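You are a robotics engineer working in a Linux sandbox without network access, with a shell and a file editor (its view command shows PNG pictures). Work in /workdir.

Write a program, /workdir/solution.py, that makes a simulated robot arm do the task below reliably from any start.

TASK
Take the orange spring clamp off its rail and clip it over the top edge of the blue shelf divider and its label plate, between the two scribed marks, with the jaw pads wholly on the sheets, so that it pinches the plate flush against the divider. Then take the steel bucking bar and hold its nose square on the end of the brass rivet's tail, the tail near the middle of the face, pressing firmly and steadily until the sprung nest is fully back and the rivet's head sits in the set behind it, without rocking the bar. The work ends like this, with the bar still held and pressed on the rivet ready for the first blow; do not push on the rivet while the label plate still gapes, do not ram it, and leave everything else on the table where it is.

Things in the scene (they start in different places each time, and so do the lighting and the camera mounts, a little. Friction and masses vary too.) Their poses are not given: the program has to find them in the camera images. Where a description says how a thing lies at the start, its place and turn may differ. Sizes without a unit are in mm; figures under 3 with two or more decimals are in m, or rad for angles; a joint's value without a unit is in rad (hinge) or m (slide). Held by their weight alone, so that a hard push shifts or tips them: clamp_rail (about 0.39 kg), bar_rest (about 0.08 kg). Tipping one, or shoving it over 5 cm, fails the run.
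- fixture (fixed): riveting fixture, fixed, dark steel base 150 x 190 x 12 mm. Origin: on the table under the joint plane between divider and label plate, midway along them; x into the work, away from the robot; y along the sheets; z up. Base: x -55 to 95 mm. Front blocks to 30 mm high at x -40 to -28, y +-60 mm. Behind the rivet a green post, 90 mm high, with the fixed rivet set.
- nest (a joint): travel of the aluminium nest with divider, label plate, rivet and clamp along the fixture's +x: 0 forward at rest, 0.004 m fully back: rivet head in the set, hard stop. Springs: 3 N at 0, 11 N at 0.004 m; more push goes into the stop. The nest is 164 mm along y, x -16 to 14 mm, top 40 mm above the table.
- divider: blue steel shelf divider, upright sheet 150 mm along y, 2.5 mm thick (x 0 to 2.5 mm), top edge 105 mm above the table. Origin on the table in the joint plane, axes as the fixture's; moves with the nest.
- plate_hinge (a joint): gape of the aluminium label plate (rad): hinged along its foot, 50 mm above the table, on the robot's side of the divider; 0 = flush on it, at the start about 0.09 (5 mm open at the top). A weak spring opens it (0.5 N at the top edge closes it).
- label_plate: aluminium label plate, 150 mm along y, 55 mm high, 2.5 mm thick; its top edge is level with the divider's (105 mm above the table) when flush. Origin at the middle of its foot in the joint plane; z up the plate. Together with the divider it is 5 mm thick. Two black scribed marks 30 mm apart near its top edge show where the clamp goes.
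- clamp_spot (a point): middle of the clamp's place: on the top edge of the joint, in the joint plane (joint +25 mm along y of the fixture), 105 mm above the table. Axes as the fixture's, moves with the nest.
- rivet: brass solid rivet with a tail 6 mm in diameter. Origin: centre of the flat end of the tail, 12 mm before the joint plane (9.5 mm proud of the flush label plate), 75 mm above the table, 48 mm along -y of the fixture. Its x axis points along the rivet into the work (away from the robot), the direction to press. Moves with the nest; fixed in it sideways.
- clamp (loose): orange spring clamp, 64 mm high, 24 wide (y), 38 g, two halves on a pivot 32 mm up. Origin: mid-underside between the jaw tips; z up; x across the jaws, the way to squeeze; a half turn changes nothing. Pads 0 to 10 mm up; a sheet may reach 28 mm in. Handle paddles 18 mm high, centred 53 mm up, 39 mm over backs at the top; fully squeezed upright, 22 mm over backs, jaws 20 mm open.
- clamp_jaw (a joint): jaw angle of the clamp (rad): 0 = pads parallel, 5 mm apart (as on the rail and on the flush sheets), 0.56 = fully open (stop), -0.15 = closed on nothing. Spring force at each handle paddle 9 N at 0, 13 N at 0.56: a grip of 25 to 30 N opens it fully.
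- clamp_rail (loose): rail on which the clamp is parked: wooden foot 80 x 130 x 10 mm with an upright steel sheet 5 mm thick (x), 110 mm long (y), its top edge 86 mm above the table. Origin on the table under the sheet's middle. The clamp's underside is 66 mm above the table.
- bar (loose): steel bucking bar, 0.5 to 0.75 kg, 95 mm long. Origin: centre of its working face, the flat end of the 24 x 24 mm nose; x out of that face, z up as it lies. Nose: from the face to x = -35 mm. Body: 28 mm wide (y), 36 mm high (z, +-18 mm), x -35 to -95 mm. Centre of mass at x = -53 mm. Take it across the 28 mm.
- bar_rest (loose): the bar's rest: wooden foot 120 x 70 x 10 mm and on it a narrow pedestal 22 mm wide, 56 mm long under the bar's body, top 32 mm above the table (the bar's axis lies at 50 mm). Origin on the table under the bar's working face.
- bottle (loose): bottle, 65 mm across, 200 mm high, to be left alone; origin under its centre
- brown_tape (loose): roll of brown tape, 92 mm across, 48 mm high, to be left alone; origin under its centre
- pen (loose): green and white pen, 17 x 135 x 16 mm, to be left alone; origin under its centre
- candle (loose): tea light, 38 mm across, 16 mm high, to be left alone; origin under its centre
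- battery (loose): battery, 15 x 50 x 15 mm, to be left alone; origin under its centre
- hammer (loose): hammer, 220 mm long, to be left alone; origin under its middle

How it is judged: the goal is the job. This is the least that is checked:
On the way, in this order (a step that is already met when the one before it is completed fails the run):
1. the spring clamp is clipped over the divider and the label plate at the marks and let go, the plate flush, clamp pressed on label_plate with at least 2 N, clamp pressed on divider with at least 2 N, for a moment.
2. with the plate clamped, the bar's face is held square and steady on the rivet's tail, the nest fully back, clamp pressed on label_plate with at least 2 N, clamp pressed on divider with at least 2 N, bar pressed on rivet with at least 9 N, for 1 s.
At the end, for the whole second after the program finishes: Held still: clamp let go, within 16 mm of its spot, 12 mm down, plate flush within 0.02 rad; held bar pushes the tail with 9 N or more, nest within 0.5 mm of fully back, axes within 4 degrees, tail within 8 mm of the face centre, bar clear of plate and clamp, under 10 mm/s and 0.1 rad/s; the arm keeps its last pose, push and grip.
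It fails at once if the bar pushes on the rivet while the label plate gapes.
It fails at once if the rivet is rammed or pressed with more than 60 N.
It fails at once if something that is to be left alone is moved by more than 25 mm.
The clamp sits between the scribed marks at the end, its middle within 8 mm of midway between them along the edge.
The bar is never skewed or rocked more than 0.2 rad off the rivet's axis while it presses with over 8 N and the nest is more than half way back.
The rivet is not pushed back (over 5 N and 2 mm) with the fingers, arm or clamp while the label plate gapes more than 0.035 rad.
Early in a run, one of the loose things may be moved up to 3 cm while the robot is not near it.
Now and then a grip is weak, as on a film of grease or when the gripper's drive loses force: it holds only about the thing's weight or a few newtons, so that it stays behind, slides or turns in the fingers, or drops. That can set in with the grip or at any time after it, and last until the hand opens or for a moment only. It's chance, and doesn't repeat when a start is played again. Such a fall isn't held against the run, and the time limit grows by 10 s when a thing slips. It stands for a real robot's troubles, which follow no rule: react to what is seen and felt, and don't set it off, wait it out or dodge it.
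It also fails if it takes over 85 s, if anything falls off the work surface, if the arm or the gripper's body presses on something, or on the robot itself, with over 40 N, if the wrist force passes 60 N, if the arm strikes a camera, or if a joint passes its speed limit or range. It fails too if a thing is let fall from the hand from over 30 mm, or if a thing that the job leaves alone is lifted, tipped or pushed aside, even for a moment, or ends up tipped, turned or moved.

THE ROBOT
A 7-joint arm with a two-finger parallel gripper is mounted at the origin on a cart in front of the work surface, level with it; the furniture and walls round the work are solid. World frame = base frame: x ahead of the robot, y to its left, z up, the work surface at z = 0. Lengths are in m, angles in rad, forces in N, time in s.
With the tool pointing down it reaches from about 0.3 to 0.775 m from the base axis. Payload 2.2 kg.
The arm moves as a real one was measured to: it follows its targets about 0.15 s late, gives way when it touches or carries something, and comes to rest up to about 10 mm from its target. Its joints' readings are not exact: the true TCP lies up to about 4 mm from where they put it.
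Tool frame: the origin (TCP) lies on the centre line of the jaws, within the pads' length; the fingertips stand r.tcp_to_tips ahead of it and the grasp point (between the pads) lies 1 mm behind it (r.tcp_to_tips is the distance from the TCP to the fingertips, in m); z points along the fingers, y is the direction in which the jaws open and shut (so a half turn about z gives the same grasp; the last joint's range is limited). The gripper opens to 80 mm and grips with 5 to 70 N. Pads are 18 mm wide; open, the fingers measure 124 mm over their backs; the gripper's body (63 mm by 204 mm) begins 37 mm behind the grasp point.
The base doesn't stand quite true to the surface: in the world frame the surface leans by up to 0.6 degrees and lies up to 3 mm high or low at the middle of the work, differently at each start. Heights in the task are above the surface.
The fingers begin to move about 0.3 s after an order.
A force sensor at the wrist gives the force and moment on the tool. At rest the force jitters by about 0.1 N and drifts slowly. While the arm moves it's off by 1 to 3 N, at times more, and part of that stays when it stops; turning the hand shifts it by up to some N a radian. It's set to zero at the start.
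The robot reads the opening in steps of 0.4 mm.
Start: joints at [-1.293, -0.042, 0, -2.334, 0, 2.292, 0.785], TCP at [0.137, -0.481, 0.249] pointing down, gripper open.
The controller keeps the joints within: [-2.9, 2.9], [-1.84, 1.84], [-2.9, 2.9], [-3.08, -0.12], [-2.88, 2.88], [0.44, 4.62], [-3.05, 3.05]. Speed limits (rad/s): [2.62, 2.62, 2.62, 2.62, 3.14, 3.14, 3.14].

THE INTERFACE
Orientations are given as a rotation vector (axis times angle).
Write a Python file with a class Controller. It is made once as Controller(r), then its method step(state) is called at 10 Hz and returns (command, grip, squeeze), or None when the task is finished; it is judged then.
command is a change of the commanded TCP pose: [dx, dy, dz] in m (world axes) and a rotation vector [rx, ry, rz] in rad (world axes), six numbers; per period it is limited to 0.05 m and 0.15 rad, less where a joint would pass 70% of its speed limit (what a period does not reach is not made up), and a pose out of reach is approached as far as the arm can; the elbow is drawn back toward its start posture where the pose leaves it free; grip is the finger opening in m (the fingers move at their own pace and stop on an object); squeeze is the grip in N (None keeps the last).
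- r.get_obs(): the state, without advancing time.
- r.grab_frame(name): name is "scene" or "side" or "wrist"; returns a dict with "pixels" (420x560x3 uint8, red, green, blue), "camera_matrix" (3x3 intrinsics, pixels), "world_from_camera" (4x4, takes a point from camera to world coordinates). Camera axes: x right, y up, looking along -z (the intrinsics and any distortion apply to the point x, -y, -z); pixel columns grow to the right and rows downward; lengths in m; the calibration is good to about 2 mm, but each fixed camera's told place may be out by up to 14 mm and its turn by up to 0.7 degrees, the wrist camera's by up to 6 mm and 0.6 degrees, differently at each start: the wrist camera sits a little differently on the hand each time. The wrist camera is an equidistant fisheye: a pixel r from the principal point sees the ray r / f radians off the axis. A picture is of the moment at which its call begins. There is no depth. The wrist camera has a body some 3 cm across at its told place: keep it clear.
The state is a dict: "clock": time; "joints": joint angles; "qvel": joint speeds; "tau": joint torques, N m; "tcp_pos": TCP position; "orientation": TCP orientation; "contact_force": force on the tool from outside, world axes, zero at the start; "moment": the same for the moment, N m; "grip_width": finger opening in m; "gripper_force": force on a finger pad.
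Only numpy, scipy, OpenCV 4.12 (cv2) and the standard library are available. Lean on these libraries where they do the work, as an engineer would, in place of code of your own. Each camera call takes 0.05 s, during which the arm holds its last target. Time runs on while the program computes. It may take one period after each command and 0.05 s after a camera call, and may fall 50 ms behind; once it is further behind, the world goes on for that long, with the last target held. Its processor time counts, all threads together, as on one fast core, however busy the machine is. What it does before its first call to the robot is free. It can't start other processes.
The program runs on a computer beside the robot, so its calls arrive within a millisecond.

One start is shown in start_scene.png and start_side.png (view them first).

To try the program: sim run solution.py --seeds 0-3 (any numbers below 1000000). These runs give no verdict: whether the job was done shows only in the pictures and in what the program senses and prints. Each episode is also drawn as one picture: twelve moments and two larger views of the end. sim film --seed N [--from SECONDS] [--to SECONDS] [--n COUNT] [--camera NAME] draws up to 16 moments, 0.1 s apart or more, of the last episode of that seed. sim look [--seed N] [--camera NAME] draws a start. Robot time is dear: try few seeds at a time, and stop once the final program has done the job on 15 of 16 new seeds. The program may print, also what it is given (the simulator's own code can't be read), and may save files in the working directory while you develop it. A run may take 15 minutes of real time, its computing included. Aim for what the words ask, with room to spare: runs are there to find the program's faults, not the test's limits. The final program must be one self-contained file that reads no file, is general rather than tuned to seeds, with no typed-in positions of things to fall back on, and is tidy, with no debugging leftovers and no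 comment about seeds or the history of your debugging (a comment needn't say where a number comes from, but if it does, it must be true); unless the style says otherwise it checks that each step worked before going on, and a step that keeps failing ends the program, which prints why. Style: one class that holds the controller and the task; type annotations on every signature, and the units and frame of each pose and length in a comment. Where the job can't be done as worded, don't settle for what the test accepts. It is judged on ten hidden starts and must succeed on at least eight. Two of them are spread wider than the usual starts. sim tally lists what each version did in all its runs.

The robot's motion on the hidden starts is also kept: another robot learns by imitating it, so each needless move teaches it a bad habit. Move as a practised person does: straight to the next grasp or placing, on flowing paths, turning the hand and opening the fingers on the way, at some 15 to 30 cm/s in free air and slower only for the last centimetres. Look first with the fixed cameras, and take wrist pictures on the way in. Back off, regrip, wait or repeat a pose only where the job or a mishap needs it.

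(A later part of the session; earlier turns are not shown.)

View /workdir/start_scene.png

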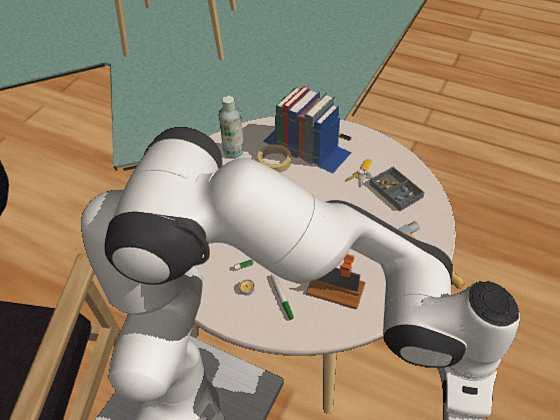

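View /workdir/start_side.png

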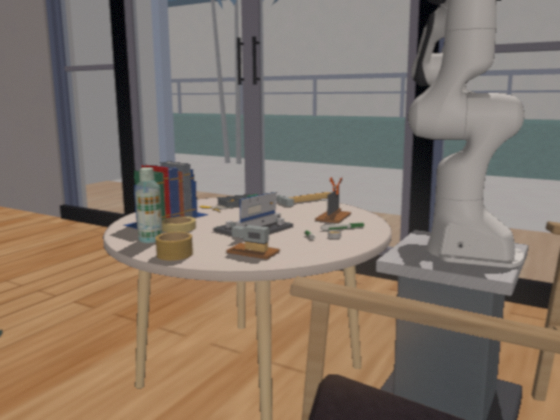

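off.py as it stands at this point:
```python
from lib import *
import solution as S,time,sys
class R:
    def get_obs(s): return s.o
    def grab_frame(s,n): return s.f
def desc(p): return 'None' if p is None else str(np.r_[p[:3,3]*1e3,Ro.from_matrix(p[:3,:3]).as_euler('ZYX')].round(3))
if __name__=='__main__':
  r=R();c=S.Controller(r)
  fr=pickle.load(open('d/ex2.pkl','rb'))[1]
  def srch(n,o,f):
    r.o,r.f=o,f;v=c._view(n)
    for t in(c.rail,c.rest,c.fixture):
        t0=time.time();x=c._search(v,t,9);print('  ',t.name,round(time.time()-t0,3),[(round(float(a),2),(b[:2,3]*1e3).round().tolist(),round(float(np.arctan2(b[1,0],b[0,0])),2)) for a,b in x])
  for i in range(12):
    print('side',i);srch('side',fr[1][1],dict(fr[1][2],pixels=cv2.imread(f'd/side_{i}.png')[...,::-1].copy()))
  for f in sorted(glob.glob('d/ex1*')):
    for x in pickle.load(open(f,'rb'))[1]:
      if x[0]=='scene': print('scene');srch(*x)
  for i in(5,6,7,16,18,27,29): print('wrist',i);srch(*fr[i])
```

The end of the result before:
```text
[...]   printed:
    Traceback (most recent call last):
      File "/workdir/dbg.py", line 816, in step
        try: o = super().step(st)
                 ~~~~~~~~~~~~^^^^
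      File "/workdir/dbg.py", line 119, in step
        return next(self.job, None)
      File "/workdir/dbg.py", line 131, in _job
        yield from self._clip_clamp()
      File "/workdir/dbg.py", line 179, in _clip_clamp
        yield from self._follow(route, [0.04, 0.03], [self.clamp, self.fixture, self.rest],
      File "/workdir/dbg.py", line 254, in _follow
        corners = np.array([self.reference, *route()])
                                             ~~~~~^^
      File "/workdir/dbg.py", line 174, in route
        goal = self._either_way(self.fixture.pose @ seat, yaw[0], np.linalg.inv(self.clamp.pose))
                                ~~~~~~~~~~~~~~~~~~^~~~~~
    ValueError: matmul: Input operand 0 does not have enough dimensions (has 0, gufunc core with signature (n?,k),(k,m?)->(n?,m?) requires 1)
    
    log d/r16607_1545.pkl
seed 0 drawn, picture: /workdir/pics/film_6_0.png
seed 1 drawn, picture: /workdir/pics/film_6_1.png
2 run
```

```bash
cd /workdir; cat > an.py <<'E'
from off import *
def load(n): return pickle.load(open(glob.glob(f'd/r*{n}*.pkl')[0],'rb'))
def trace(n,a=0,b=99):
    log,fr,fits=load(n)
    for L in log:
        s=L['st']
        if a<=s['clock']<=b: print(f"{s['clock']:5.2f} f{L['nf']-1:<3d} cpu{L['cpu']*1e3:4.0f}",(s['tcp_pos']*1e3).round(1),'ref',(L['ref'][:3]*1e3).round(1),L['ref'][3].round(2),'err',(L['err']*1e3).round(1),'F',s['contact_force'].round(1),'w%.1f g%.0f'%(s['grip_width']*1e3,s['gripper_force']))
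def fl(n,names=None,a=0,b=99):
    log,fr,fits=load(n)
    for i,nm,f,tool,held in fits:
        if (names and nm not in names) or not a<=fr[i][1]['clock']<=b: continue
        p=np.linalg.inv(tool)@f.pose@S.DOWN if held else f.pose
        print(f"f{i} {fr[i][1]['clock']:.2f} {nm:8s}{'H' if held else ' '} {f.count}/{f.visible}/{f.total} {f.share:.2f}",(p[:3,3]*1e3).round(1),Ro.from_matrix(p[:3,:3]).as_euler('ZYX').round(3))
def pics(n,ids,cols=3,k=1.15):
    log,fr,fits=load(n);I=[]
    for j in ids:
        im=cv2.resize((255*(fr[j][2]['pixels']/255)**.75).astype(np.uint8)[...,::-1],None,fx=k,fy=k,interpolation=cv2.INTER_CUBIC)
        for i,nm,f,tool,held in fits:
            if i==j and hasattr(f,'edges'):
                for p,ok,o in zip(f.edges.pixels,f.edges.found,f.edges.offset):
                    if abs(p).max()<2000: cv2.circle(im,tuple(((p+.5)*k).astype(int).tolist()),1,(0,255,0) if ok and abs(o)<1.5 else (0,0,255),-1)
        cv2.putText(im,f"f{j} {fr[j][1]['clock']:.2f}",(5,20),0,.6,(0,255,255),2);I.append(im)
    I+=[I[0]*0]*(-len(I)%cols)
    cv2.imwrite('m.png',np.vstack([np.hstack(I[i:i+cols]) for i in range(0,len(I),cols)]))
E
python3 -c "
from an import *
trace(1546);fl(1546)"
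```

View /workdir/pics/film_6_0.png

```text
 0.00 f1   cpu 669 [ 136.8 -479.6  248.3] ref [ 141.2 -475.7  248. ] -1.29 err [0. 0. 0. 0. 0. 0.] F [0. 0. 0.] w80.5 g0
 0.29 f2   cpu 439 [ 136.8 -479.6  248.3] ref [ 157.8 -460.7  247.1] -1.28 err [ 1.9  1.7 -0.1  1.1 -0.   0. ] F [ 0.1 -0.3 -0.1] w80.5 g0
 0.44 f2   cpu   1 [ 139.3 -478.   247.3] ref [ 173.2 -446.6  246.2] -1.27 err [ 7.4  7.3  0.4  0.  -2.3  0.2] F [-1.3 -0.7  0.9] w80.5 g0
 0.54 f3   cpu  55 [ 148.7 -471.9  244.6] ref [ 202.3 -418.8  244.5] -1.25 err [ 9.1 11.4  2.5 -5.1 -8.9  0.8] F [-2.4 -0.9 -1.8] w78.2 g0
 0.69 f3   cpu   2 [ 177.2 -451.2  240.6] ref [ 221.1 -399.7  243.4] -1.24 err [ -0.7   8.2   5.4 -14.7 -20.8   4.5] F [-1.   0.5 -0.3] w64.6 g0
 0.79 f4   cpu  59 [ 196.3 -433.9  240.2] ref [ 248.9 -370.6  241.6] -1.22 err [ -1.    9.    4.7 -15.6 -24.7   7.1] F [-2.  -0.4 -1.2] w59.0 g0
 0.94 f4   cpu   4 [ 227.  -400.7  240.5] ref [ 266.9 -350.7  240.5] -1.21 err [ -9.3  -1.3   3.  -22.  -28.   13. ] F [-0.1 -0.6 -1. ] w58.2 g0
 1.04 f5   cpu 205 [ 242.2 -381.4  240.9] ref [ 293.1 -318.8  239.6] -1.2 err [ -3.8   1.    1.3 -17.3 -27.6  13.2] F [-0.6  0.3  1. ] w57.8 g0
 1.19 f5   cpu   0 [ 268.6 -350.1  239.5] ref [ 309.9 -297.2  238.9] -1.19 err [ -7.2  -4.5   1.6 -20.9 -21.7  16.2] F [ 0.5  0.3 -0.1] w57.8 g0
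 1.29 f6   cpu 695 [ 283.8 -331.1  238.5] ref [ 334.1 -264.5  237.2] -1.17 err [ -2.    0.7   1.7 -15.9 -19.8  14.8] F [-2.6 -1.5 -0.2] w57.8 g0
 1.44 f6   cpu   0 [ 310.9 -297.1  237.2] ref [ 349.5 -242.2  236.1] -1.15 err [ -7.1  -5.6   1.8 -16.2 -15.4  14.5] F [ 0.3 -0.7 -0.4] w57.8 g0
 1.54 f7   cpu  21 [ 325.1 -277.   236.8] ref [ 371.5 -208.6  234.1] -1.13 err [ -2.2  -0.4   1.  -10.4 -12.7  13.7] F [-1.5  0.7  0. ] w57.8 g0
 1.69 f7   cpu   1 [ 348.9 -242.   235.5] ref [ 385.3 -185.6  233.1] -1.12 err [ -5.6  -6.5   0.7 -15.3 -10.9  13.8] F [ 0.2  0.3 -0.7] w57.8 g0
 1.79 f8   cpu  59 [ 361.7 -221.8  234.7] ref [ 401.6 -157.7  226.6] -1.11 err [ -0.7  -0.3   0.3 -11.   -9.6  12.4] F [-2.5 -0.3 -0.8] w57.8 g0
 1.94 f8   cpu   0 [ 382.6 -185.7  233.7] ref [ 407.1 -148.2  215.8] -1.1 err [ -4.6  -9.3  -2.3 -15.8  -5.3  11.2] F [ 2.   1.  -0.3] w57.8 g0
 2.04 f9   cpu  31 [ 391.4 -167.6  232.3] ref [ 411.8 -140.5  190.8] -1.1 err [ -1.2  -7.8  -7.5 -12.5   0.9  11.4] F [1.1 0.5 0.4] w57.8 g0
 2.19 f9   cpu   0 [ 398.9 -147.6  222.7] ref [ 413.  -138.5  173. ] -1.1 err [  0.4 -13.1 -12.1 -10.    8.3   8.8] F [-0.9  1.7  0.4] w57.8 g0
 2.29 f10  cpu  33 [ 399.9 -144.2  209.1] ref [ 413.2 -138.4  152.4] -1.1 err [  5.1  -7.2 -14.3   0.1   8.2   1.7] F [0.3 1.1 1.9] w57.8 g0
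 2.44 f10  cpu   2 [ 401.4 -141.8  177.3] ref [ 413.2 -138.4  143.4] -1.1 err [ 7.1 -4.2 -0.3  7.  -3.8 -4.9] F [-1.1  1.4 -1.9] w57.8 g0
 2.54 f11  cpu 161 [ 403.7 -142.2  159.2] ref [ 413.3 -138.7  133. ] -1.1 err [ 6.7 -0.6  3.7  8.5 -5.8 -5.1] F [-2.1 -0.4 -0. ] w57.8 g0
 2.69 f11  cpu   3 [ 407.6 -142.6  139.7] ref [ 413.3 -138.7  128.4] -1.1 err [ 4.   1.5 10.7  6.9 -6.9 -4.4] F [-0.9  0.2 -1.3] w57.8 g0
 2.79 f12  cpu  87 [ 410.9 -142.8  135.3] ref [ 413.2 -138.8  123.1] -1.1 err [ 1.4  2.7  5.8  5.  -3.8 -3.5] F [ 0.   0.3 -0.9] w57.8 g0
 2.94 f12  cpu   0 [ 413.5 -140.9  134.2] ref [ 413.2 -138.8  120.9] -1.1 err [-0.8  1.3 -0.6  3.  -0.3 -2.1] F [ 0.5  0.5 -0. ] w57.8 g0
 3.04 f12  cpu   0 [ 413.7 -139.9  133.7] ref [ 413.2 -138.8  120.9] -1.1 err [-0.8  0.6 -5.4  2.   1.3  0.2] F [-0.5  0.3  0.8] w57.8 g0
 3.14 f12  cpu   0 [ 412.7 -139.6  130.5] ref [ 413.2 -138.8  120.9] -1.1 err [ 0.3  0.6 -5.3  1.9  1.2  2.8] F [-0.3  0.3  0.5] w57.8 g0
 3.24 f12  cpu   0 [ 411.3 -140.1  125. ] ref [ 413.2 -138.8  120.9] -1.1 err [ 1.9  1.2 -1.6  2.5 -1.1  3. ] F [-0.5 -0.1  0.1] w57.8 g0
 3.34 f12  cpu   0 [ 411.1 -140.6  120.2] ref [ 413.2 -138.8  120.9] -1.1 err [ 2.1  1.7  2.2  3.9 -3.1  0.7] F [-0.5 -0.6 -0.7] w57.8 g0
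 3.44 f12  cpu   1 [ 411.7 -140.2  118.3] ref [ 413.2 -138.8  120.9] -1.1 err [ 1.5  1.3  3.5  3.3 -2.3 -1.7] F [-0.6  0.  -0.4] w57.8 g0
 3.54 f12  cpu   0 [ 413.5 -139.2  119.1] ref [ 413.2 -138.8  120.9] -1.1 err [-0.3  0.4  2.4 -0.2  0.3 -3.4] F [-0.2 -0.  -0.9] w57.8 g0
 3.64 f12  cpu   0 [ 415.8 -138.6  120.2] ref [ 413.2 -138.8  120.9] -1.1 err [-2.6 -0.3  1.  -2.7  3.4 -5.4] F [-0.6  0.  -0.5] w57.8 g0
 3.74 f12  cpu   0 [ 416.3 -138.9  120.5] ref [ 413.2 -138.8  120.9] -1.1 err [-3.   0.   0.6 -2.7  4.6 -5.4] F [-0.8  0.  -0.1] w57.8 g0
 3.84 f13  cpu  65 [ 415.8 -140.1  120.4] ref [ 413.2 -138.8  120.9] -1.1 err [-2.5  1.3  0.7  0.   5.1 -4.6] F [-0.3  0.   0.1] w57.8 g0
 3.99 f13  cpu   0 [ 415.3 -141.5  120.2] ref [ 413.2 -138.8  120.9] -1.1 err [-2.   2.6  0.8  2.7  5.6 -3.5] F [-0.5  0.4  0.1] w57.8 g0
 4.09 f13  cpu   0 [ 415.3 -141.   120.1] ref [ 413.2 -138.8  120.9] -1.1 err [-2.1  2.1  0.9  1.4  5.7 -3. ] F [-0.5  0.1  0.1] w57.8 g0
 4.19 f13  cpu   0 [ 415.4 -139.7  119.9] ref [ 413.2 -138.8  120.9] -1.1 err [-2.2  0.9  1.1 -1.7  5.6 -2.1] F [-0.4 -0.3  0.1] w57.8 g0
 4.29 f13  cpu   0 [ 415.4 -138.7  119.6] ref [ 413.2 -138.8  120.9] -1.1 err [-2.1 -0.1  1.4 -4.   5.4 -1.2] F [-0.6  0.4 -0.1] w51.8 g0
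 4.39 f13  cpu   0 [ 415.  -139.   119.4] ref [ 413.2 -138.8  120.9] -1.1 err [-1.8  0.2  1.5 -3.5  5.5 -0.4] F [-0.6  0.4 -0.1] w42.3 g0
 4.49 f13  cpu   1 [ 414.4 -140.3  119.3] ref [ 413.2 -138.8  120.9] -1.1 err [-1.2  1.5  1.7 -0.6  5.8  0.4] F [-0.5  0.4 -0.7] w32.5 g9
 4.59 f13  cpu   2 [ 414.1 -141.1  119.2] ref [ 413.2 -138.8  120.9] -1.1 err [-0.9  2.3  1.7  1.1  6.2  1. ] F [-0.2  0.  -0.6] w22.7 g14
 4.69 f13  cpu   1 [ 414.3 -140.7  119.4] ref [ 413.2 -138.8  120.9] -1.1 err [-1.1  1.9  1.6  0.4  6.7  1. ] F [-0.8 -0.4 -0.2] w21.5 g45
 4.79 f13  cpu  12 [ 414.7 -139.4  119.8] ref [ 413.2 -138.8  126.9] -1.1 err [-1.5  0.6  1.1  0.1  6.7 -0.1] F [-0.5 -0.1 -0.6] w21.5 g45
 4.89 f14  cpu  24 [ 414.8 -138.3  120.3] ref [ 413.2 -138.8  149.5] -1.1 err [-1.6 -0.5  3.1  1.5  6.4 -1.3] F [-0.3  0.2 -0.7] w21.5 g45
 5.04 f14  cpu   1 [ 414.5 -139.1  124.2] ref [ 413.6 -137.9  170.6] -1.1 err [-1.3  0.2 10.2  7.3  6.5 -1. ] F [-0.7 -0.4 -1.6] w21.5 g45
 5.14 f15  cpu  21 [ 414.8 -140.4  133.7] ref [ 417.7 -126.7  192.9] -1.12 err [-1.5  2.  16.  11.7  7.8  0.3] F [-3.  -0.7 -4.8] w21.5 g45
 5.29 f15  cpu   0 [ 418.2 -141.7  166. ] ref [ 421.7 -115.9  198.1] -1.14 err [-3.   8.2  1.8  6.2 14.8  0.1] F [ 0.7 -2.1 -0.5] w21.5 g45
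 5.39 f16  cpu  25 [ 419.2 -135.9  187.7] ref [431.5 -89.2 199.6] -1.19 err [-1.3  9.8 -7.2 -9.7 15.1 -0.7] F [-1.4  0.1 -0.8] w21.5 g45
 5.54 f16  cpu   1 [ 421.3 -115.6  208.2] ref [439.9 -66.2 199.6] -1.24 err [  2.3   5.  -19.7 -32.7  10.5  -3.3] F [-0.9  0.   2.4] w21.5 g45
 5.64 f17  cpu 245 [424.8 -98.2 208.9] ref [456.2 -35.7 200.3] -1.32 err [  5.6   6.2 -15.8 -41.5   6.1  -1.9] F [-2.1 -1.4 -0. ] w21.5 g45
 5.79 f17  cpu   0 [430.8 -62.3 204.8] ref [469.6 -19.5 201. ] -1.39 err [ 10.5  -6.   -8.7 -44.5  -0.1  10.8] F [-0.3 -0.6  0.2] w21.5 g45
 5.89 f18  cpu  34 [438.2 -42.5 205.2] ref [489.9   4.7 201.7] -1.49 err [ 15.   -5.3  -7.  -49.   -0.9  12.2] F [-1.2 -2.3  0.9] w21.5 g45
 6.04 f18  cpu   2 [457.7 -13.6 209.3] ref [503.1  21.5 202. ] -1.55 err [ 10.9 -12.2  -9.6 -32.   -5.3   1.2] F [1.3 0.8 0.7] w21.5 g45
 6.14 f19  cpu  33 [470.9  -0.9 210.5] ref [521.3  49.8 202.1] -1.64 err [ 12.2  -5.   -9.8 -30.3  -9.6  -2.4] F [-1.5 -0.5  0.2] w21.5 g45
 6.29 f19  cpu   0 [493.1  22.8 209.6] ref [533.   67.4 202.1] -1.7 err [  6.1  -5.3  -8.4 -10.9 -11.8  -4.7] F [-0.9 -1.6  0.7] w21.5 g45
 6.39 f20  cpu  37 [505.9  38.9 207.7] ref [545.1  87.5 194. ] -1.76 err [  7.4  -0.4  -6.1 -15.5 -13.3  -4.1] F [ 0.1 -1.7 -0.8] w21.5 g45
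 6.54 f20  cpu   2 [525.8  69.9 206.1] ref [547.7  91.9 182.6] -1.77 err [  0.9 -10.8  -7.6   4.6 -16.  -10.8] F [-0.  -0.5  0.2] w21.5 g45
 6.64 f21  cpu  66 [534.4  83.8 201.9] ref [548.2  92.2 167.7] -1.78 err [  1.1 -10.9 -10.1  11.  -16.5  -9. ] F [ 1.9 -0.4  1. ] w21.5 g45
 6.79 f21  cpu   2 [540.2  92.5 185.2] ref [548.2  92.2 161.1] -1.78 err [  0.6 -11.5  -3.6  29.2  -7.4  11.9] F [ 1.2  0.3 -0.6] w21.5 g45
 6.89 f22  cpu  49 [541.1  87.8 171.5] ref [548.3  92.3 153.7] -1.78 err [ 2.9 -2.1  1.5 25.6  0.8 26.5] F [ 1.3 -0.8  1.2] w21.5 g45
 7.04 f22  cpu   2 [543.7  80.1 155.1] ref [548.3  92.3 150.4] -1.78 err [ 2.1  8.4  9.7 19.4  3.9 26. ] F [ 1.  -1.7 -1. ] w21.5 g45
 7.14 f23  cpu  57 [546.1  81.5 152.2] ref [548.3  92.3 147.2] -1.78 err [ 0.7  8.6  6.6  9.   0.7 15.5] F [ 1.1 -1.   0.3] w21.5 g45
 7.29 f23  cpu   0 [548.   93.5 153.7] ref [548.3  92.3 147.2] -1.78 err [-0.5 -2.5  0.3 -8.2 -4.5  1.7] F [ 0.5  0.3 -0.5] w21.5 g45
 7.39 f23  cpu   1 [547.6  98.3 153.7] ref [548.3  92.3 147.2] -1.78 err [  0.3  -6.8  -2.6 -11.7  -3.4   0.2] F [0.3 1.  0.4] w21.5 g45
 7.49 f23  cpu   0 [547.7  95.3 152.9] ref [548.3  92.3 147.2] -1.78 err [ 0.4 -3.5 -3.5 -6.2  0.8  0.4] F [0.8 0.9 0.7] w21.5 g45
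 7.59 f23  cpu   1 [547.9  87.  151. ] ref [548.3  92.3 147.2] -1.78 err [ 0.2  5.  -2.4  6.7  6.2  2.6] F [ 1.1 -1.  -0.6] w21.5 g45
 7.69 f23  cpu   2 [548.1  82.4 148.6] ref [548.3  92.3 147.2] -1.78 err [ 0.1  9.7 -0.7 14.   8.8  4.5] F [ 1.  -1.3 -0.3] w21.5 g45
 7.79 f23  cpu   0 [548.1  86.1 147.1] ref [548.3  92.3 147.2] -1.78 err [0.1 6.1 0.6 7.4 7.5 2.8] F [ 1.3 -0.6 -0.4] w21.5 g45
 7.89 f23  cpu   0 [547.6  94.2 147. ] ref [548.3  92.3 147.2] -1.78 err [ 0.7 -2.   0.5 -7.1  5.6 -0.6] F [1.6 0.9 0.5] w21.5 g45
 7.99 f23  cpu   2 [547.3  98.8 147.1] ref [548.3  92.3 147.2] -1.78 err [  1.   -6.5   0.3 -15.8   5.8  -3.1] F [ 0.2  0.5 -0.4] w21.5 g45
 8.09 f24  cpu  25 [547.9  95.3 146.8] ref [548.3  92.3 147.2] -1.78 err [  0.5  -3.1   0.5 -10.5   8.6  -3.8] F [0.6 0.8 0.1] w21.5 g45
 8.24 f24  cpu   0 [549.4  85.  146.2] ref [548.3  92.3 147.2] -1.78 err [-1.   7.3  1.  10.5 11.2 -3.7] F [ 1.  -1.1  0.1] w21.5 g45
 8.34 f24  cpu   0 [549.4  84.4 146.1] ref [548.3  92.3 147.2] -1.78 err [-1.1  7.9  1.1 16.7  8.7 -2.3] F [ 0.7 -1.5  0.5] w21.5 g45
 8.44 f24  cpu   0 [548.8  89.6 146.3] ref [548.3  92.3 147.2] -1.78 err [-0.5  2.7  1.  13.5  4.3 -1.6] F [ 0.3 -1.4 -0.3] w21.5 g45
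 8.54 f24  cpu   0 [547.7  97.1 146.4] ref [548.3  92.3 147.2] -1.78 err [ 0.6 -4.8  0.8  4.9  0.9 -0.8] F [ 1.1  0.3 -0.6] w28.0 g9
 8.64 f24  cpu   0 [548.4  98.9 146.9] ref [548.3  92.3 147.2] -1.78 err [-0.1 -6.7  0.3 -0.3 -0.6 -4.6] F [ 3.7 -0.8 -3.3] w37.4 g5
 8.74 f24  cpu   0 [549.5  93.7 146.7] ref [548.3  92.3 147.2] -1.78 err [-1.1 -1.5  0.5  0.9  0.4 -5.1] F [ 1.8 -0.3  0.4] w47.2 g0
 8.84 f24  cpu   0 [550.3  87.8 146.4] ref [548.3  92.3 147.2] -1.78 err [-2.   4.4  0.8  3.9  1.1 -4.5] F [ 0.8 -1.  -0.3] w54.1 g0
 8.94 f24  cpu   0 [550.5  86.7 146.4] ref [548.3  92.3 147.2] -1.78 err [-2.1  5.6  0.8  4.6 -0.3 -3.7] F [ 0.9 -1.6 -0.2] w54.8 g0
 9.04 f24  cpu  41 [549.7  91.2 146.4] ref [548.3  92.3 153.2] -1.78 err [-1.4  1.1  0.8 -0.  -2.5 -2.7] F [ 0.7 -1.   0.7] w54.8 g0
 9.14 f25  cpu  60 [548.7  97.  146.4] ref [548.3  92.4 175.7] -1.78 err [-0.4 -4.8  3.4 -7.6 -4.2 -1.9] F [1.2 0.4 0.5] w54.8 g0
 9.29 f25  cpu   1 [550.1  97.4 149.6] ref [546.7  95.3 189.7] -1.76 err [-1.8 -5.  11.1 -6.1 -5.1 -8. ] F [ 1.1 -0.3 -1.6] w55.2 g0
 9.39 f26  cpu  84 [554.3  94.3 159.7] ref [542.2 103.5 196.1] -1.71 err [ -6.6  -0.7  13.1   7.   -7.9 -20.5] F [-0.1 -1.2 -0.7] w55.2 g0
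 9.54 f26  cpu   0 [556.1  93.6 189.3] ref [537.7 112.  195.8] -1.67 err [-10.7   4.1  -6.7  23.9  -7.7 -28. ] F [ 2.5 -1.  -0.1] w55.2 g0
 9.64 f27  cpu 129 [551.1  98.5 203.1] ref [526.6 132.4 194.4] -1.55 err [ -8.9   5.2 -14.9  31.7  -3.1 -21.2] F [ 3.5 -2.9  2.6] w55.2 g0
 9.79 f27  cpu   0 [538.5 114.5 202.7] ref [518.4 147.7 193.3] -1.47 err [ -2.8   1.2 -11.9  36.1   1.8  -5. ] F [0.7 0.6 0.2] w55.2 g0
 9.89 f28  cpu  84 [528.8 126.5 196.3] ref [506.  170.6 191.7] -1.34 err [-0.5  2.7 -4.4 44.1  5.4  8.6] F [-0.8 -0.9 -1.2] w55.2 g0
10.04 f28  cpu   0 [517.2 150.4 191.7] ref [497.7 185.9 190.7] -1.25 err [ 1.8 -3.8  0.1 25.4  4.3 18.5] F [ 0.3  1.6 -0.8] w55.2 g0
10.14 f29  cpu 104 [511.1 164.7 190.7] ref [485.3 208.9 189.1] -1.12 err [-1.1 -1.6  0.7 30.9  2.1 19.8] F [ 1.2  0.7 -1.8] w55.2 g0
10.29 f29  cpu   0 [498.6 189.  189.6] ref [477.  224.2 188. ] -1.04 err [ 1.  -6.6  0.8 11.1 -1.4 22.1] F [-0.3 -0.3  0.5] w55.2 g0
10.39 f30  cpu  74 [490.6 202.3 189.3] ref [464.6 247.1 186.4] -0.91 err [-0.5 -2.4  0.  21.3 -2.9 22. ] F [ 0.4 -0.3 -0.5] w55.2 g0
10.54 f30  cpu   0 [476.5 225.9 188.2] ref [456.3 262.4 185.3] -0.82 err [ 2.9 -6.2 -0.   5.5 -6.1 22.7] F [ 0.8 -0.2  0.7] w55.2 g0
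10.64 f31  cpu 121 [468.6 239.5 187.5] ref [452.8 273.3 185.1] -0.69 err [ 1.2 -1.8 -0.5 18.5 -8.7 20.7] F [ 0.4 -3.2  0. ] w55.2 g0
10.79 f31  cpu   0 [454.8 263.  186.7] ref [456.4 271.5 185.3] -0.62 err [  7.8 -10.3  -0.6   7.3 -11.1  17.5] F [-4.1 -0.7  0.5] w55.2 g0
10.89 f32  cpu  85 [450.3 270.7 186.8] ref [450.3 286.1 175. ] -0.49 err [  9.7 -10.2  -1.   13.1 -10.2  14.5] F [-1.2  0.3  0.1] w55.2 g0
11.04 f32  cpu   2 [451.6 269.7 187.1] ref [447.8 292.2 161.9] -0.43 err [ 4.3  1.6 -5.9  6.6 -9.2 10.2] F [-0.3 -1.5  0.7] w55.2 g0
11.14 f33  cpu  73 [450.9 271.7 185.6] ref [445.3 298.1 133.6] -0.38 err [  1.6   8.4 -12.4  11.5 -10.4   7.4] F [-2.4 -1.6  1.5] w55.2 g0
11.29 f33  cpu   1 [443.3 286.6 171.4] ref [444.6 299.5 113.8] -0.38 err [  6.2   1.  -14.8 -20.6 -21.1   3.3] F [-3.1 -0.6  0.9] w55.2 g0
11.39 f34  cpu  79 [439.6 293.7 153.8] ref [444.7 299.6  90.7] -0.37 err [  7.8  -1.1 -15.2 -22.2 -23.1   1.4] F [-2.4 -0.4  1.2] w55.2 g0
11.54 f34  cpu   1 [437.4 296.5 116.5] ref [444.7 299.6  80.6] -0.37 err [  8.9  -1.    2.  -28.4 -24.7   1.6] F [-2.4 -1.5 -2.7] w55.2 g0
11.64 f35  cpu  45 [439.2 294.3  96.4] ref [445.  299.7  68.8] -0.37 err [  6.4   2.9   6.2 -20.2 -22.2  -0.4] F [-2.1 -1.8  1.7] w55.2 g0
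11.79 f35  cpu   0 [444.7 293.   78.1] ref [445.  299.7  63.7] -0.37 err [  0.6   5.3  10.2 -15.1 -14.7  -5.4] F [-2.1 -1.4 -1.2] w55.2 g0
11.89 f36  cpu  40 [447.4 295.3  75.2] ref [445.  299.7  57.9] -0.37 err [ -2.1   3.6   2.8 -13.3  -8.8  -6.9] F [-1.  -1.7 -0.6] w55.2 g0
12.04 f36  cpu   0 [445.7 301.   73.8] ref [445.  299.7  55.3] -0.37 err [ -0.6  -1.7  -4.3 -11.3  -3.4  -4.2] F [-2.2 -0.3  0.1] w55.2 g0
12.14 f37  cpu  75 [443.6 302.4  71.6] ref [445.  299.7  54.4] -0.37 err [ 1.5 -3.  -8.  -8.5 -2.6  0.4] F [-1.9 -0.1  0.4] w55.2 g0
12.29 f37  cpu   0 [443.2 298.6  61.1] ref [445.  299.7  54.4] -0.37 err [ 1.8  1.  -1.4 -1.5 -3.9  5.7] F [-2.1 -0.2 -0.6] w55.2 g0
12.39 f37  cpu   1 [444.4 295.6  54.7] ref [445.  299.7  54.4] -0.37 err [ 0.6  4.   2.8  5.3 -3.6  4.3] F [-2.6 -0.4 -1.1] w55.2 g0
12.49 f37  cpu   2 [446.1 295.7  52.4] ref [445.  299.7  54.4] -0.37 err [-1.1  3.9  3.8  7.6 -1.  -0.2] F [-2.1 -0.2 -0.7] w55.2 g0
12.59 f37  cpu   0 [447.7 299.8  54.5] ref [445.  299.7  54.4] -0.37 err [-2.7 -0.2  0.9  3.   3.2 -5.8] F [-2.2  0.   0.2] w55.2 g0
12.69 f37  cpu   0 [448.  304.4  56.2] ref [445.  299.7  54.4] -0.37 err [-3.  -4.7 -1.2 -3.9  6.8 -9.9] F [-2.2 -0.3  0.4] w55.2 g0
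12.79 f37  cpu   0 [447.4 305.2  56.1] ref [445.  299.7  54.4] -0.37 err [-2.4 -5.5 -1.4 -6.7  8.4 -8.6] F [-2.4  0.4  0.2] w55.2 g0
12.89 f37  cpu   1 [447.9 302.2  55.1] ref [445.  299.7  54.4] -0.37 err [-2.9 -2.6 -0.5 -3.3  9.5 -4.6] F [-2.5 -0.6 -0. ] w55.2 g0
< truncated lines 111-147 >
....22 err [ 0.   0.   0.4  4.2  0.4 -3. ] F [-2.5 -1.3 -6.1] w27.6 g70
17.14 f46  cpu   0 [469.3  38.2  75.3] ref [473.8  37.3  75.7] -0.22 err [ 0.   0.   0.4  4.2  0.4 -3. ] F [-2.1 -0.6 -6.2] w27.6 g70
17.24 f47  cpu  16 [469.4  38.2  75.3] ref [475.3  37.   75.7] -0.22 err [ 0.   0.   0.4  4.2  0.4 -3. ] F [-2.2 -0.6 -6.3] w27.6 g70
17.39 f47  cpu   1 [470.5  38.3  75.9] ref [476.8  36.6  75.7] -0.22 err [-0.1 -0.3 -0.2  4.2  2.3 -3.6] F [-2.  -0.9 -6.4] w27.6 g70
17.49 f47  cpu   0 [471.4  38.4  76.5] ref [478.2  36.3  75.7] -0.22 err [-0.1 -0.6 -0.8  4.2  3.1 -3.9] F [-2.2 -0.7 -6.7] w27.6 g70
17.59 f47  cpu   0 [472.3  38.5  77.1] ref [479.7  36.   75.7] -0.22 err [-0.2 -0.8 -1.4  4.2  2.5 -4. ] F [-2.3 -0.3 -6.7] w27.6 g70
17.69 f48  cpu  14 [473.2  38.2  77.8] ref [481.2  35.7  75.7] -0.22 err [-0.2 -0.8 -2.1  4.4  1.4 -4. ] F [-2.6 -0.5 -6.7] w27.6 g70
17.84 f48  cpu   0 [473.5  37.4  78.1] ref [482.6  35.4  75.7] -0.22 err [-0.  -0.1 -2.4  3.6 -1.8 -3.1] F [-3.1 -0.1 -6.5] w27.6 g70
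17.94 f48  cpu   0 [473.5  37.1  78.1] ref [484.1  35.1  75.7] -0.22 err [ 0.   0.2 -2.4  2.4 -2.7 -2.3] F [-3.8  0.  -6.3] w27.6 g70
18.04 f48  cpu   0 [473.5  37.   78.1] ref [485.6  34.8  75.7] -0.22 err [ 0.1  0.3 -2.4  0.7 -2.9 -1.5] F [-4.4 -0.2 -6.4] w27.6 g70
18.14 f49  cpu  17 [473.5  36.9  78.1] ref [487.   34.5  75.7] -0.22 err [ 0.1  0.4 -2.4 -0.5 -2.9 -0.9] F [-5.5 -0.2 -5.5] w27.6 g70
18.29 f49  cpu   0 [474.   36.8  77.7] ref [488.5  34.2  75.7] -0.22 err [ 0.1  0.4 -2.  -1.3 -3.3 -0.3] F [-5.9  0.1 -5.7] w27.6 g70
18.39 f49  cpu   0 [474.3  36.8  77.1] ref [490.   33.9  75.7] -0.22 err [ 0.1  0.4 -1.5 -1.6 -4.   0.1] F [-6.7  0.2 -5.2] w27.6 g70
18.49 f49  cpu   0 [474.8  36.7  76.5] ref [491.4  33.5  75.7] -0.22 err [ 0.1  0.4 -0.8 -1.6 -4.7  0.5] F [-7.5  0.4 -5.4] w27.6 g70
18.59 f50  cpu  22 [475.3  36.6  75.9] ref [492.9  33.2  75.7] -0.22 err [ 0.1  0.3 -0.3 -1.6 -5.5  0.9] F [-8.7  0.8 -4.8] w27.6 g70
18.74 f50  cpu   1 [475.8  36.5  75.6] ref [494.4  32.9  75.7] -0.22 err [ 0.1  0.4  0.1 -1.8 -6.5  1.4] F [-9.5  0.7 -4.9] w27.6 g70
18.84 f50  cpu   0 [476.1  36.4  75.7] ref [495.8  32.6  75.7] -0.22 err [ 0.1  0.4 -0.  -1.8 -6.7  1.5] F [-10.3   1.2  -5.8] w27.6 g70
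18.94 f50  cpu   0 [476.5  36.3  75.7] ref [497.3  32.3  75.7] -0.22 err [ 0.1  0.4 -0.  -1.8 -6.7  1.6] F [-10.6   1.   -5.1] w27.6 g70
19.04 f51  cpu  22 [477.   36.2  75.7] ref [498.8  32.   75.7] -0.22 err [ 0.1  0.4  0.  -1.8 -6.5  1.6] F [-11.8   1.   -5.1] w27.6 g70
19.19 f51  cpu   2 [477.6  36.1  75.6] ref [500.1  31.7  75.7] -0.22 err [ 0.1  0.3  0.  -1.7 -6.5  1.4] F [-12.8   1.4  -4.5] w27.6 g70
19.29 f51  cpu   0 [477.9  36.1  75.7] ref [501.3  31.4  75.7] -0.22 err [ 0.1  0.3  0.  -1.6 -6.7  1.3] F [-13.8   1.3  -4.4] w27.6 g70
19.39 f51  cpu   0 [477.9  36.1  75.6] ref [502.4  31.2  75.7] -0.22 err [ 0.1  0.3  0.1 -1.7 -7.6  1.4] F [-14.6   1.9  -4.3] w27.6 g70
19.49 f52  cpu  21 [478.   36.   75.5] ref [503.4  31.   75.7] -0.22 err [ 0.1  0.3  0.2 -1.9 -8.1  1.4] F [-15.3   1.4  -4. ] w27.6 g70
19.64 f52  cpu   0 [478.   36.   75.4] ref [504.3  30.8  75.7] -0.22 err [ 0.1  0.3  0.3 -2.2 -8.3  1.4] F [-16.2   2.1  -3.9] w27.6 g70
19.74 f52  cpu   0 [478.   36.   75.3] ref [505.   30.7  75.7] -0.22 err [ 0.1  0.3  0.3 -2.4 -8.3  1.4] F [-17.2   1.8  -3.5] w27.6 g70
19.84 f52  cpu   0 [478.1  36.   75.3] ref [505.7  30.5  75.7] -0.22 err [ 0.1  0.3  0.3 -2.7 -8.3  1.4] F [-17.4   2.2  -3.7] w27.6 g70
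19.94 f53  cpu  29 [478.1  36.   75.4] ref [506.3  30.4  75.7] -0.22 err [ 0.1  0.3  0.3 -2.9 -8.3  1.4] F [-17.9   2.2  -3.7] w27.6 g70
20.09 f53  cpu   0 [478.1  36.   75.4] ref [506.9  30.3  75.7] -0.22 err [ 0.1  0.4  0.3 -3.2 -8.2  1.4] F [-18.2   2.1  -3.6] w27.6 g70
20.19 f53  cpu   0 [478.1  36.   75.4] ref [507.4  30.2  75.7] -0.22 err [ 0.1  0.4  0.3 -3.4 -8.2  1.4] F [-18.4   2.1  -3.6] w27.6 g70
20.29 f53  cpu   0 [478.1  36.   75.4] ref [507.9  30.1  75.7] -0.22 err [ 0.1  0.4  0.3 -3.5 -8.2  1.5] F [-18.8   2.1  -3.7] w27.6 g70
20.39 f54  cpu  16 [478.2  36.   75.4] ref [508.3  30.   75.7] -0.22 err [ 0.1  0.4  0.3 -3.7 -8.1  1.5] F [-19.1   2.1  -3.5] w27.6 g70
20.54 f54  cpu   1 [478.2  35.9  75.4] ref [508.7  29.9  75.7] -0.22 err [ 0.1  0.4  0.3 -4.  -8.1  1.5] F [-19.4   2.1  -3.4] w27.6 g70
20.64 f54  cpu   0 [478.2  35.9  75.4] ref [509.1  29.8  75.7] -0.22 err [ 0.1  0.4  0.3 -4.1 -8.1  1.6] F [-19.4   1.9  -3.7] w27.6 g70
20.74 f54  cpu   0 [478.2  35.9  75.4] ref [509.5  29.7  75.7] -0.22 err [ 0.1  0.4  0.3 -4.2 -8.1  1.6] F [-19.9   2.2  -4. ] w27.6 g70
20.84 f55  cpu  14 [478.2  35.9  75.4] ref [509.8  29.7  75.7] -0.22 err [ 0.1  0.4  0.3 -4.3 -8.   1.6] F [-19.7   2.1  -3.7] w27.6 g70
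20.99 f55  cpu   1 [478.2  35.9  75.4] ref [510.1  29.6  75.7] -0.22 err [ 0.1  0.4  0.3 -4.5 -8.   1.6] F [-20.    2.3  -3.9] w27.6 g70
21.09 f55  cpu   2 [478.2  35.9  75.4] ref [510.4  29.5  75.7] -0.22 err [ 0.1  0.4  0.3 -4.3 -8.   1.7] F [-19.9   2.2  -3.8] w27.6 g70
21.19 f55  cpu   1 [478.2  36.   75.4] ref [510.8  29.5  75.7] -0.22 err [ 0.1  0.3  0.2 -3.3 -7.9  1.9] F [-19.9   2.1  -3.8] w27.6 g70
21.29 f56  cpu  13 [478.3  36.   75.4] ref [511.1  29.4  75.7] -0.22 err [ 0.1  0.3  0.2 -2.3 -7.9  2. ] F [-19.9   2.4  -4.2] w27.6 g70
21.44 f56  cpu   0 [478.3  36.1  75.5] ref [511.3  29.3  75.7] -0.22 err [ 0.1  0.2  0.2 -1.2 -7.8  2.1] F [-20.3   2.4  -3.9] w27.6 g70
21.54 f56  cpu   0 [478.3  36.1  75.5] ref [511.6  29.3  75.7] -0.22 err [ 0.   0.2  0.2 -1.  -7.8  2.1] F [-20.3   2.3  -4.1] w27.6 g70
21.64 f56  cpu   0 [478.3  36.1  75.5] ref [511.8  29.2  75.7] -0.22 err [ 0.   0.2  0.2 -1.1 -7.9  2.1] F [-20.5   2.5  -4.2] w27.6 g70
21.74 f57  cpu  18 [478.3  36.1  75.5] ref [512.   29.2  75.7] -0.22 err [ 0.   0.2  0.2 -1.1 -7.9  2. ] F [-20.6   2.2  -4.1] w27.6 g70
21.89 f57  cpu   0 [478.3  36.1  75.5] ref [512.2  29.2  75.7] -0.22 err [ 0.   0.2  0.2 -0.9 -7.8  2. ] F [-20.7   2.5  -4.4] w27.6 g70
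21.99 f57  cpu   0 [478.3  36.1  75.5] ref [512.4  29.1  75.7] -0.22 err [ 0.   0.2  0.2 -0.9 -7.8  2. ] F [-20.9   2.3  -4.2] w27.6 g70
f3 0.54 rail      39/40/165 0.97 [ 420.4 -146.5    0.3] [ 0.445 -0.004 -0.002]
f4 0.79 rail      75/81/165 0.93 [ 417.5 -148.3    2.4] [ 0.467 -0.005  0.002]
f5 1.04 rail      117/123/164 0.95 [ 417.2 -148.8    2.9] [ 0.461 -0.004 -0.001]
f5 1.04 clamp     46/49/65 0.94 [ 413.  -136.5   68.4] [ 0.458 -0.014  0.009]
f6 1.29 rail      105/109/156 0.96 [ 417.3 -149.     3. ] [ 0.462 -0.004 -0.   ]
f6 1.29 clamp     47/52/62 0.90 [ 413.3 -135.6   67.6] [ 0.471 -0.017  0.021]
f7 1.54 rail      131/134/153 0.98 [ 417.8 -148.8    2.7] [ 0.463 -0.003 -0.001]
f7 1.54 clamp     46/53/74 0.87 [ 413.4 -135.7   67. ] [ 0.472 -0.02   0.026]
f8 1.79 rail      154/161/161 0.96 [ 418.3 -148.4    1.9] [ 0.464 -0.002 -0.   ]
f8 1.79 clamp     52/66/67 0.79 [ 413.4 -135.8   66.7] [ 0.472 -0.018  0.027]
f9 2.04 rail      125/127/127 0.98 [ 418.5 -148.1    1.3] [ 0.466 -0.003  0.001]
f9 2.04 clamp     59/66/66 0.89 [ 413.3 -136.5   66.8] [ 0.471 -0.017  0.027]
f10 2.29 rail      121/121/121 1.00 [ 418.6 -148.3    1.2] [ 0.467 -0.003  0.001]
f10 2.29 clamp     58/65/65 0.89 [ 413.3 -136.8   66.9] [ 0.47  -0.014  0.025]
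f11 2.54 rail      120/120/120 1.00 [ 418.6 -148.5    1. ] [ 0.467 -0.003  0.001]
f11 2.54 clamp     59/66/66 0.89 [ 413.2 -137.3   67. ] [ 0.47  -0.011  0.023]
f12 2.79 rail      121/122/122 0.99 [ 418.5 -148.7    0.9] [ 0.468 -0.003  0.002]
f12 2.79 clamp     60/68/68 0.88 [ 413.1 -137.6   67. ] [ 0.471 -0.008  0.022]
f12 2.79 fixture   16/65/227 0.25 [529.4  65.2   1.6] [-1.27  -0.001 -0.006]
f14 4.89 clamp   H 36/46/75 0.78 [-2.3  1.4 57.6] [-1.568 -0.025  0.003]
f15 5.14 clamp   H 37/46/74 0.80 [-2.4  1.4 57.8] [-1.568 -0.026  0.003]
f16 5.39 clamp   H 33/46/74 0.72 [-2.4  1.4 57.8] [-1.568 -0.027  0.003]
f17 5.64 clamp   H 34/46/74 0.74 [-2.4  1.4 57.8] [-1.568 -0.027  0.003]
f17 5.64 fixture   158/206/227 0.77 [543.9  71.8   2.6] [-0.209 -0.001  0.003]
f18 5.89 clamp   H 33/46/74 0.72 [-2.3  1.5 57.8] [-1.568 -0.028  0.003]
f18 5.89 fixture   199/237/246 0.84 [544.2  71.7   2.6] [-0.209 -0.     0.006]
f19 6.14 clamp   H 35/46/74 0.76 [-2.3  1.5 57.8] [-1.568 -0.028  0.002]
f19 6.14 fixture   178/212/241 0.84 [544.3  71.4   2.5] [-0.208 -0.     0.006]
f20 6.39 clamp   H 35/46/74 0.76 [-2.2  1.5 57.8] [-1.568 -0.028  0.001]
f20 6.39 fixture   164/186/201 0.88 [544.5  71.1   2.3] [-0.208  0.     0.007]
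f21 6.64 clamp   H 34/46/74 0.74 [-2.1  1.5 57.7] [-1.568 -0.028  0.001]
f21 6.64 fixture   223/233/233 0.96 [544.5  70.5   2.4] [-0.209  0.     0.007]
f21 6.64 rest      42/75/101 0.56 [492.9 281.2   1.6] [-0.327  0.009 -0.   ]
f22 6.89 clamp   H 35/46/74 0.76 [-2.   1.5 57.7] [-1.568 -0.028  0.   ]
f22 6.89 fixture   206/212/212 0.97 [544.6  70.5   2.5] [-0.209 -0.     0.007]
f22 6.89 rest      44/56/101 0.79 [493.  282.3   1.4] [-0.331  0.008 -0.001]
f23 7.14 clamp   H 34/46/74 0.74 [-2.   1.5 57.7] [-1.568 -0.028 -0.   ]
f23 7.14 fixture   195/201/208 0.97 [544.7  70.5   2.7] [-0.209 -0.     0.007]
f23 7.14 rest      33/45/102 0.73 [493.1 282.4   1.8] [-0.326  0.008 -0.   ]
f25 9.14 fixture   201/237/237 0.85 [544.8  70.4   2.7] [-0.209  0.001  0.007]
f25 9.14 clamp     17/60/67 0.28 [551.4  94.2  94.6] [-0.228 -0.025  0.01 ]
f25 9.14 rest      8/41/103 0.20 [464.5 291.2   0.5] [-0.39  -0.003 -0.   ]
f26 9.39 fixture   198/228/228 0.87 [544.9  70.5   2.8] [-0.208  0.001  0.007]
f26 9.39 clamp     34/67/67 0.51 [551.4  95.3  95.8] [-0.192 -0.019 -0.004]
f26 9.39 clamp     0/0/63 0.00 [ 437.4 -186.4   66.8] [ 0.468 -0.003  0.002]
f26 9.39 rest      34/44/100 0.77 [490.6 283.2   0. ] [-0.352 -0.     0.003]
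f27 9.64 fixture   201/246/246 0.82 [544.5  70.6   2.4] [-0.209  0.002  0.007]
f27 9.64 clamp     0/0/66 0.00 [ 437.4 -186.4   66.8] [ 0.468 -0.003  0.002]
f27 9.64 rest      33/42/93 0.79 [491.  283.2   0.2] [-0.338 -0.001  0.   ]
f28 9.89 fixture   138/201/248 0.69 [544.8  71.    2.6] [-0.208  0.001  0.006]
f28 9.89 clamp     0/0/70 0.00 [ 437.4 -186.4   66.8] [ 0.468 -0.003  0.002]
f28 9.89 rest      48/54/89 0.89 [493.4 280.8   2.9] [-0.337  0.006  0.002]
f29 10.14 fixture   85/123/239 0.69 [545.   71.1   2.5] [-0.208  0.001  0.006]
f29 10.14 clamp     0/0/71 0.00 [ 437.4 -186.4   66.8] [ 0.468 -0.003  0.002]
f29 10.14 rest      32/50/89 0.64 [493.9 283.    0.6] [-0.337  0.     0.002]
f30 10.39 fixture   61/78/222 0.78 [545.3  71.4   2.5] [-0.208  0.001  0.006]
f30 10.39 clamp     0/0/72 0.00 [ 437.4 -186.4   66.8] [ 0.468 -0.003  0.002]
f30 10.39 rest      45/75/87 0.60 [494.2 281.9   2.1] [-0.335  0.008 -0.001]
f31 10.64 fixture   26/36/211 0.72 [545.6  71.7   2.6] [-0.208  0.001  0.006]
f31 10.64 clamp     0/0/74 0.00 [ 437.4 -186.4   66.8] [ 0.468 -0.003  0.002]
f31 10.64 rest      56/86/86 0.65 [494.5 281.1   3. ] [-0.34   0.007 -0.   ]
f31 10.64 bar       85/89/89 0.96 [494.5 280.3  53.8] [-0.367  0.011  0.002]
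f32 10.89 fixture   9/9/248 1.00 [545.8  71.5   2.6] [-0.208  0.001  0.006]
f32 10.89 clamp     0/0/75 0.00 [ 437.4 -186.4   66.8] [ 0.468 -0.003  0.002]
f32 10.89 rest      60/67/67 0.90 [494.5 281.1   2.7] [-0.341  0.006  0.   ]
f32 10.89 bar       75/90/90 0.83 [494.8 279.9  54.2] [-0.372  0.004  0.006]
f33 11.14 fixture   22/27/235 0.81 [545.7  71.6   2.5] [-0.208  0.001  0.006]
f33 11.14 clamp     0/0/73 0.00 [ 437.4 -186.4   66.8] [ 0.468 -0.003  0.002]
f33 11.14 rest      67/71/71 0.94 [494.3 281.1   2.9] [-0.341  0.004  0.   ]
f33 11.14 bar       85/90/90 0.94 [494.7 280.   54.7] [-0.374  0.002  0.01 ]
f34 11.39 fixture   21/21/250 1.00 [545.9  71.4   2.7] [-0.208  0.001  0.006]
f34 11.39 clamp     0/0/74 0.00 [ 437.4 -186.4   66.8] [ 0.468 -0.003  0.002]
f34 11.39 rest      78/81/81 0.96 [494.9 280.9   3.2] [-0.341  0.004  0.001]
f34 11.39 bar       73/83/83 0.88 [495.  279.9  54.4] [-0.372  0.005  0.01 ]
f35 11.64 fixture   12/12/214 1.00 [546.3  71.4   2.8] [-0.208  0.001  0.006]
f35 11.64 clamp     0/0/73 0.00 [ 437.4 -186.4   66.8] [ 0.468 -0.003  0.002]
f35 11.64 rest      63/70/70 0.90 [495.1 281.    3.3] [-0.341  0.005  0.001]
f35 11.64 bar       77/89/89 0.87 [495.3 280.1  54.3] [-0.372  0.005  0.009]
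f36 11.89 fixture   10/10/209 1.00 [546.2  71.3   2.9] [-0.209  0.001  0.006]
f36 11.89 clamp     0/0/73 0.00 [ 437.4 -186.4   66.8] [ 0.468 -0.003  0.002]
f36 11.89 rest      64/67/71 0.96 [495.  281.    3.3] [-0.342  0.004 -0.001]
f36 11.89 bar       67/70/88 0.96 [495.3 280.1  54.3] [-0.371  0.006  0.008]
f37 12.14 fixture   8/8/181 1.00 [546.3  71.2   3. ] [-0.209  0.001  0.006]
f37 12.14 clamp     0/0/73 0.00 [ 437.4 -186.4   66.8] [ 0.468 -0.003  0.002]
f37 12.14 rest      63/71/78 0.89 [495.  280.9   3.3] [-0.342  0.003 -0.001]
f37 12.14 bar       67/71/88 0.94 [495.4 280.1  54.1] [-0.371  0.006  0.007]
f38 13.99 bar     H 30/32/87 0.94 [51.3  0.3 -1.8] [-0.004 -0.009 -0.003]
f38 13.99 fixture   6/6/184 1.00 [546.5  71.3   3. ] [-0.208  0.001  0.006]
f39 14.24 bar     H 35/35/90 1.00 [51.  0. -1.] [-0.008 -0.006 -0.011]
f39 14.24 fixture   7/7/185 1.00 [546.7  71.3   2.9] [-0.209  0.001  0.006]
f40 14.49 bar     H 30/31/87 0.97 [51.1  0.  -1.1] [-0.009 -0.006 -0.012]
f40 14.49 fixture   25/30/236 0.83 [546.2  71.2   2.9] [-0.208  0.002  0.006]
f41 14.74 bar     H 30/31/87 0.97 [51.1  0.1 -1.1] [-0.009 -0.007 -0.012]
f41 14.74 fixture   35/42/246 0.83 [546.1  71.7   2.9] [-0.208  0.002  0.007]
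f42 14.99 bar     H 30/31/87 0.97 [51.1  0.1 -1.2] [-0.01  -0.008 -0.012]
f42 14.99 fixture   50/60/219 0.83 [545.6  71.7   2.7] [-0.208  0.002  0.006]
f43 15.24 bar     H 30/31/87 0.97 [51.1  0.1 -1.3] [-0.01  -0.008 -0.012]
f43 15.24 fixture   84/100/220 0.84 [545.3  71.6   2.5] [-0.208  0.003  0.006]
f44 15.49 bar     H 29/31/87 0.94 [51.1  0.1 -1.4] [-0.01  -0.009 -0.012]
f44 15.49 fixture   73/99/267 0.74 [545.   71.7   2.6] [-0.208  0.005  0.007]
f45 15.74 bar     H 30/31/87 0.97 [51.1  0.1 -1.4] [-0.01  -0.009 -0.011]
f45 15.74 fixture   81/104/225 0.78 [545.3  71.6   3.2] [-0.208  0.007  0.007]
f46 15.99 bar     H 20/31/87 0.65 [51.1  0.1 -1.4] [-0.01  -0.01  -0.011]
f46 15.99 fixture   101/125/239 0.81 [545.   71.3   3. ] [-0.208  0.     0.008]
f47 17.24 bar     H 17/24/80 0.71 [51.1  0.1 -1.4] [-0.01  -0.01  -0.011]
f48 17.69 bar     H 14/19/75 0.74 [51.1  0.1 -1.4] [-0.01  -0.009 -0.011]
f49 18.14 bar     H 16/18/74 0.89 [51.2  0.1 -1.4] [-0.01  -0.01  -0.011]
f50 18.59 bar     H 12/13/69 0.92 [51.2  0.1 -1.4] [-0.01  -0.01  -0.011]
f51 19.04 bar     H 11/13/69 0.85 [51.1  0.1 -1.4] [-0.01  -0.01  -0.011]
f52 19.49 bar     H 10/12/68 0.83 [51.2  0.1 -1.5] [-0.01  -0.009 -0.011]
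f53 19.94 bar     H 9/11/67 0.82 [51.1  0.1 -1.4] [-0.01  -0.009 -0.011]
f54 20.39 bar     H 9/11/67 0.82 [51.1  0.1 -1.4] [-0.01  -0.009 -0.011]
f55 20.84 bar     H 8/11/67 0.73 [51.1  0.1 -1.4] [-0.01  -0.009 -0.011]
f56 21.29 bar     H 8/11/67 0.73 [51.1  0.1 -1.4] [-0.01  -0.009 -0.011]
f57 21.74 bar     H 8/11/67 0.73 [51.2  0.1 -1.4] [-0.01  -0.009 -0.011]
```

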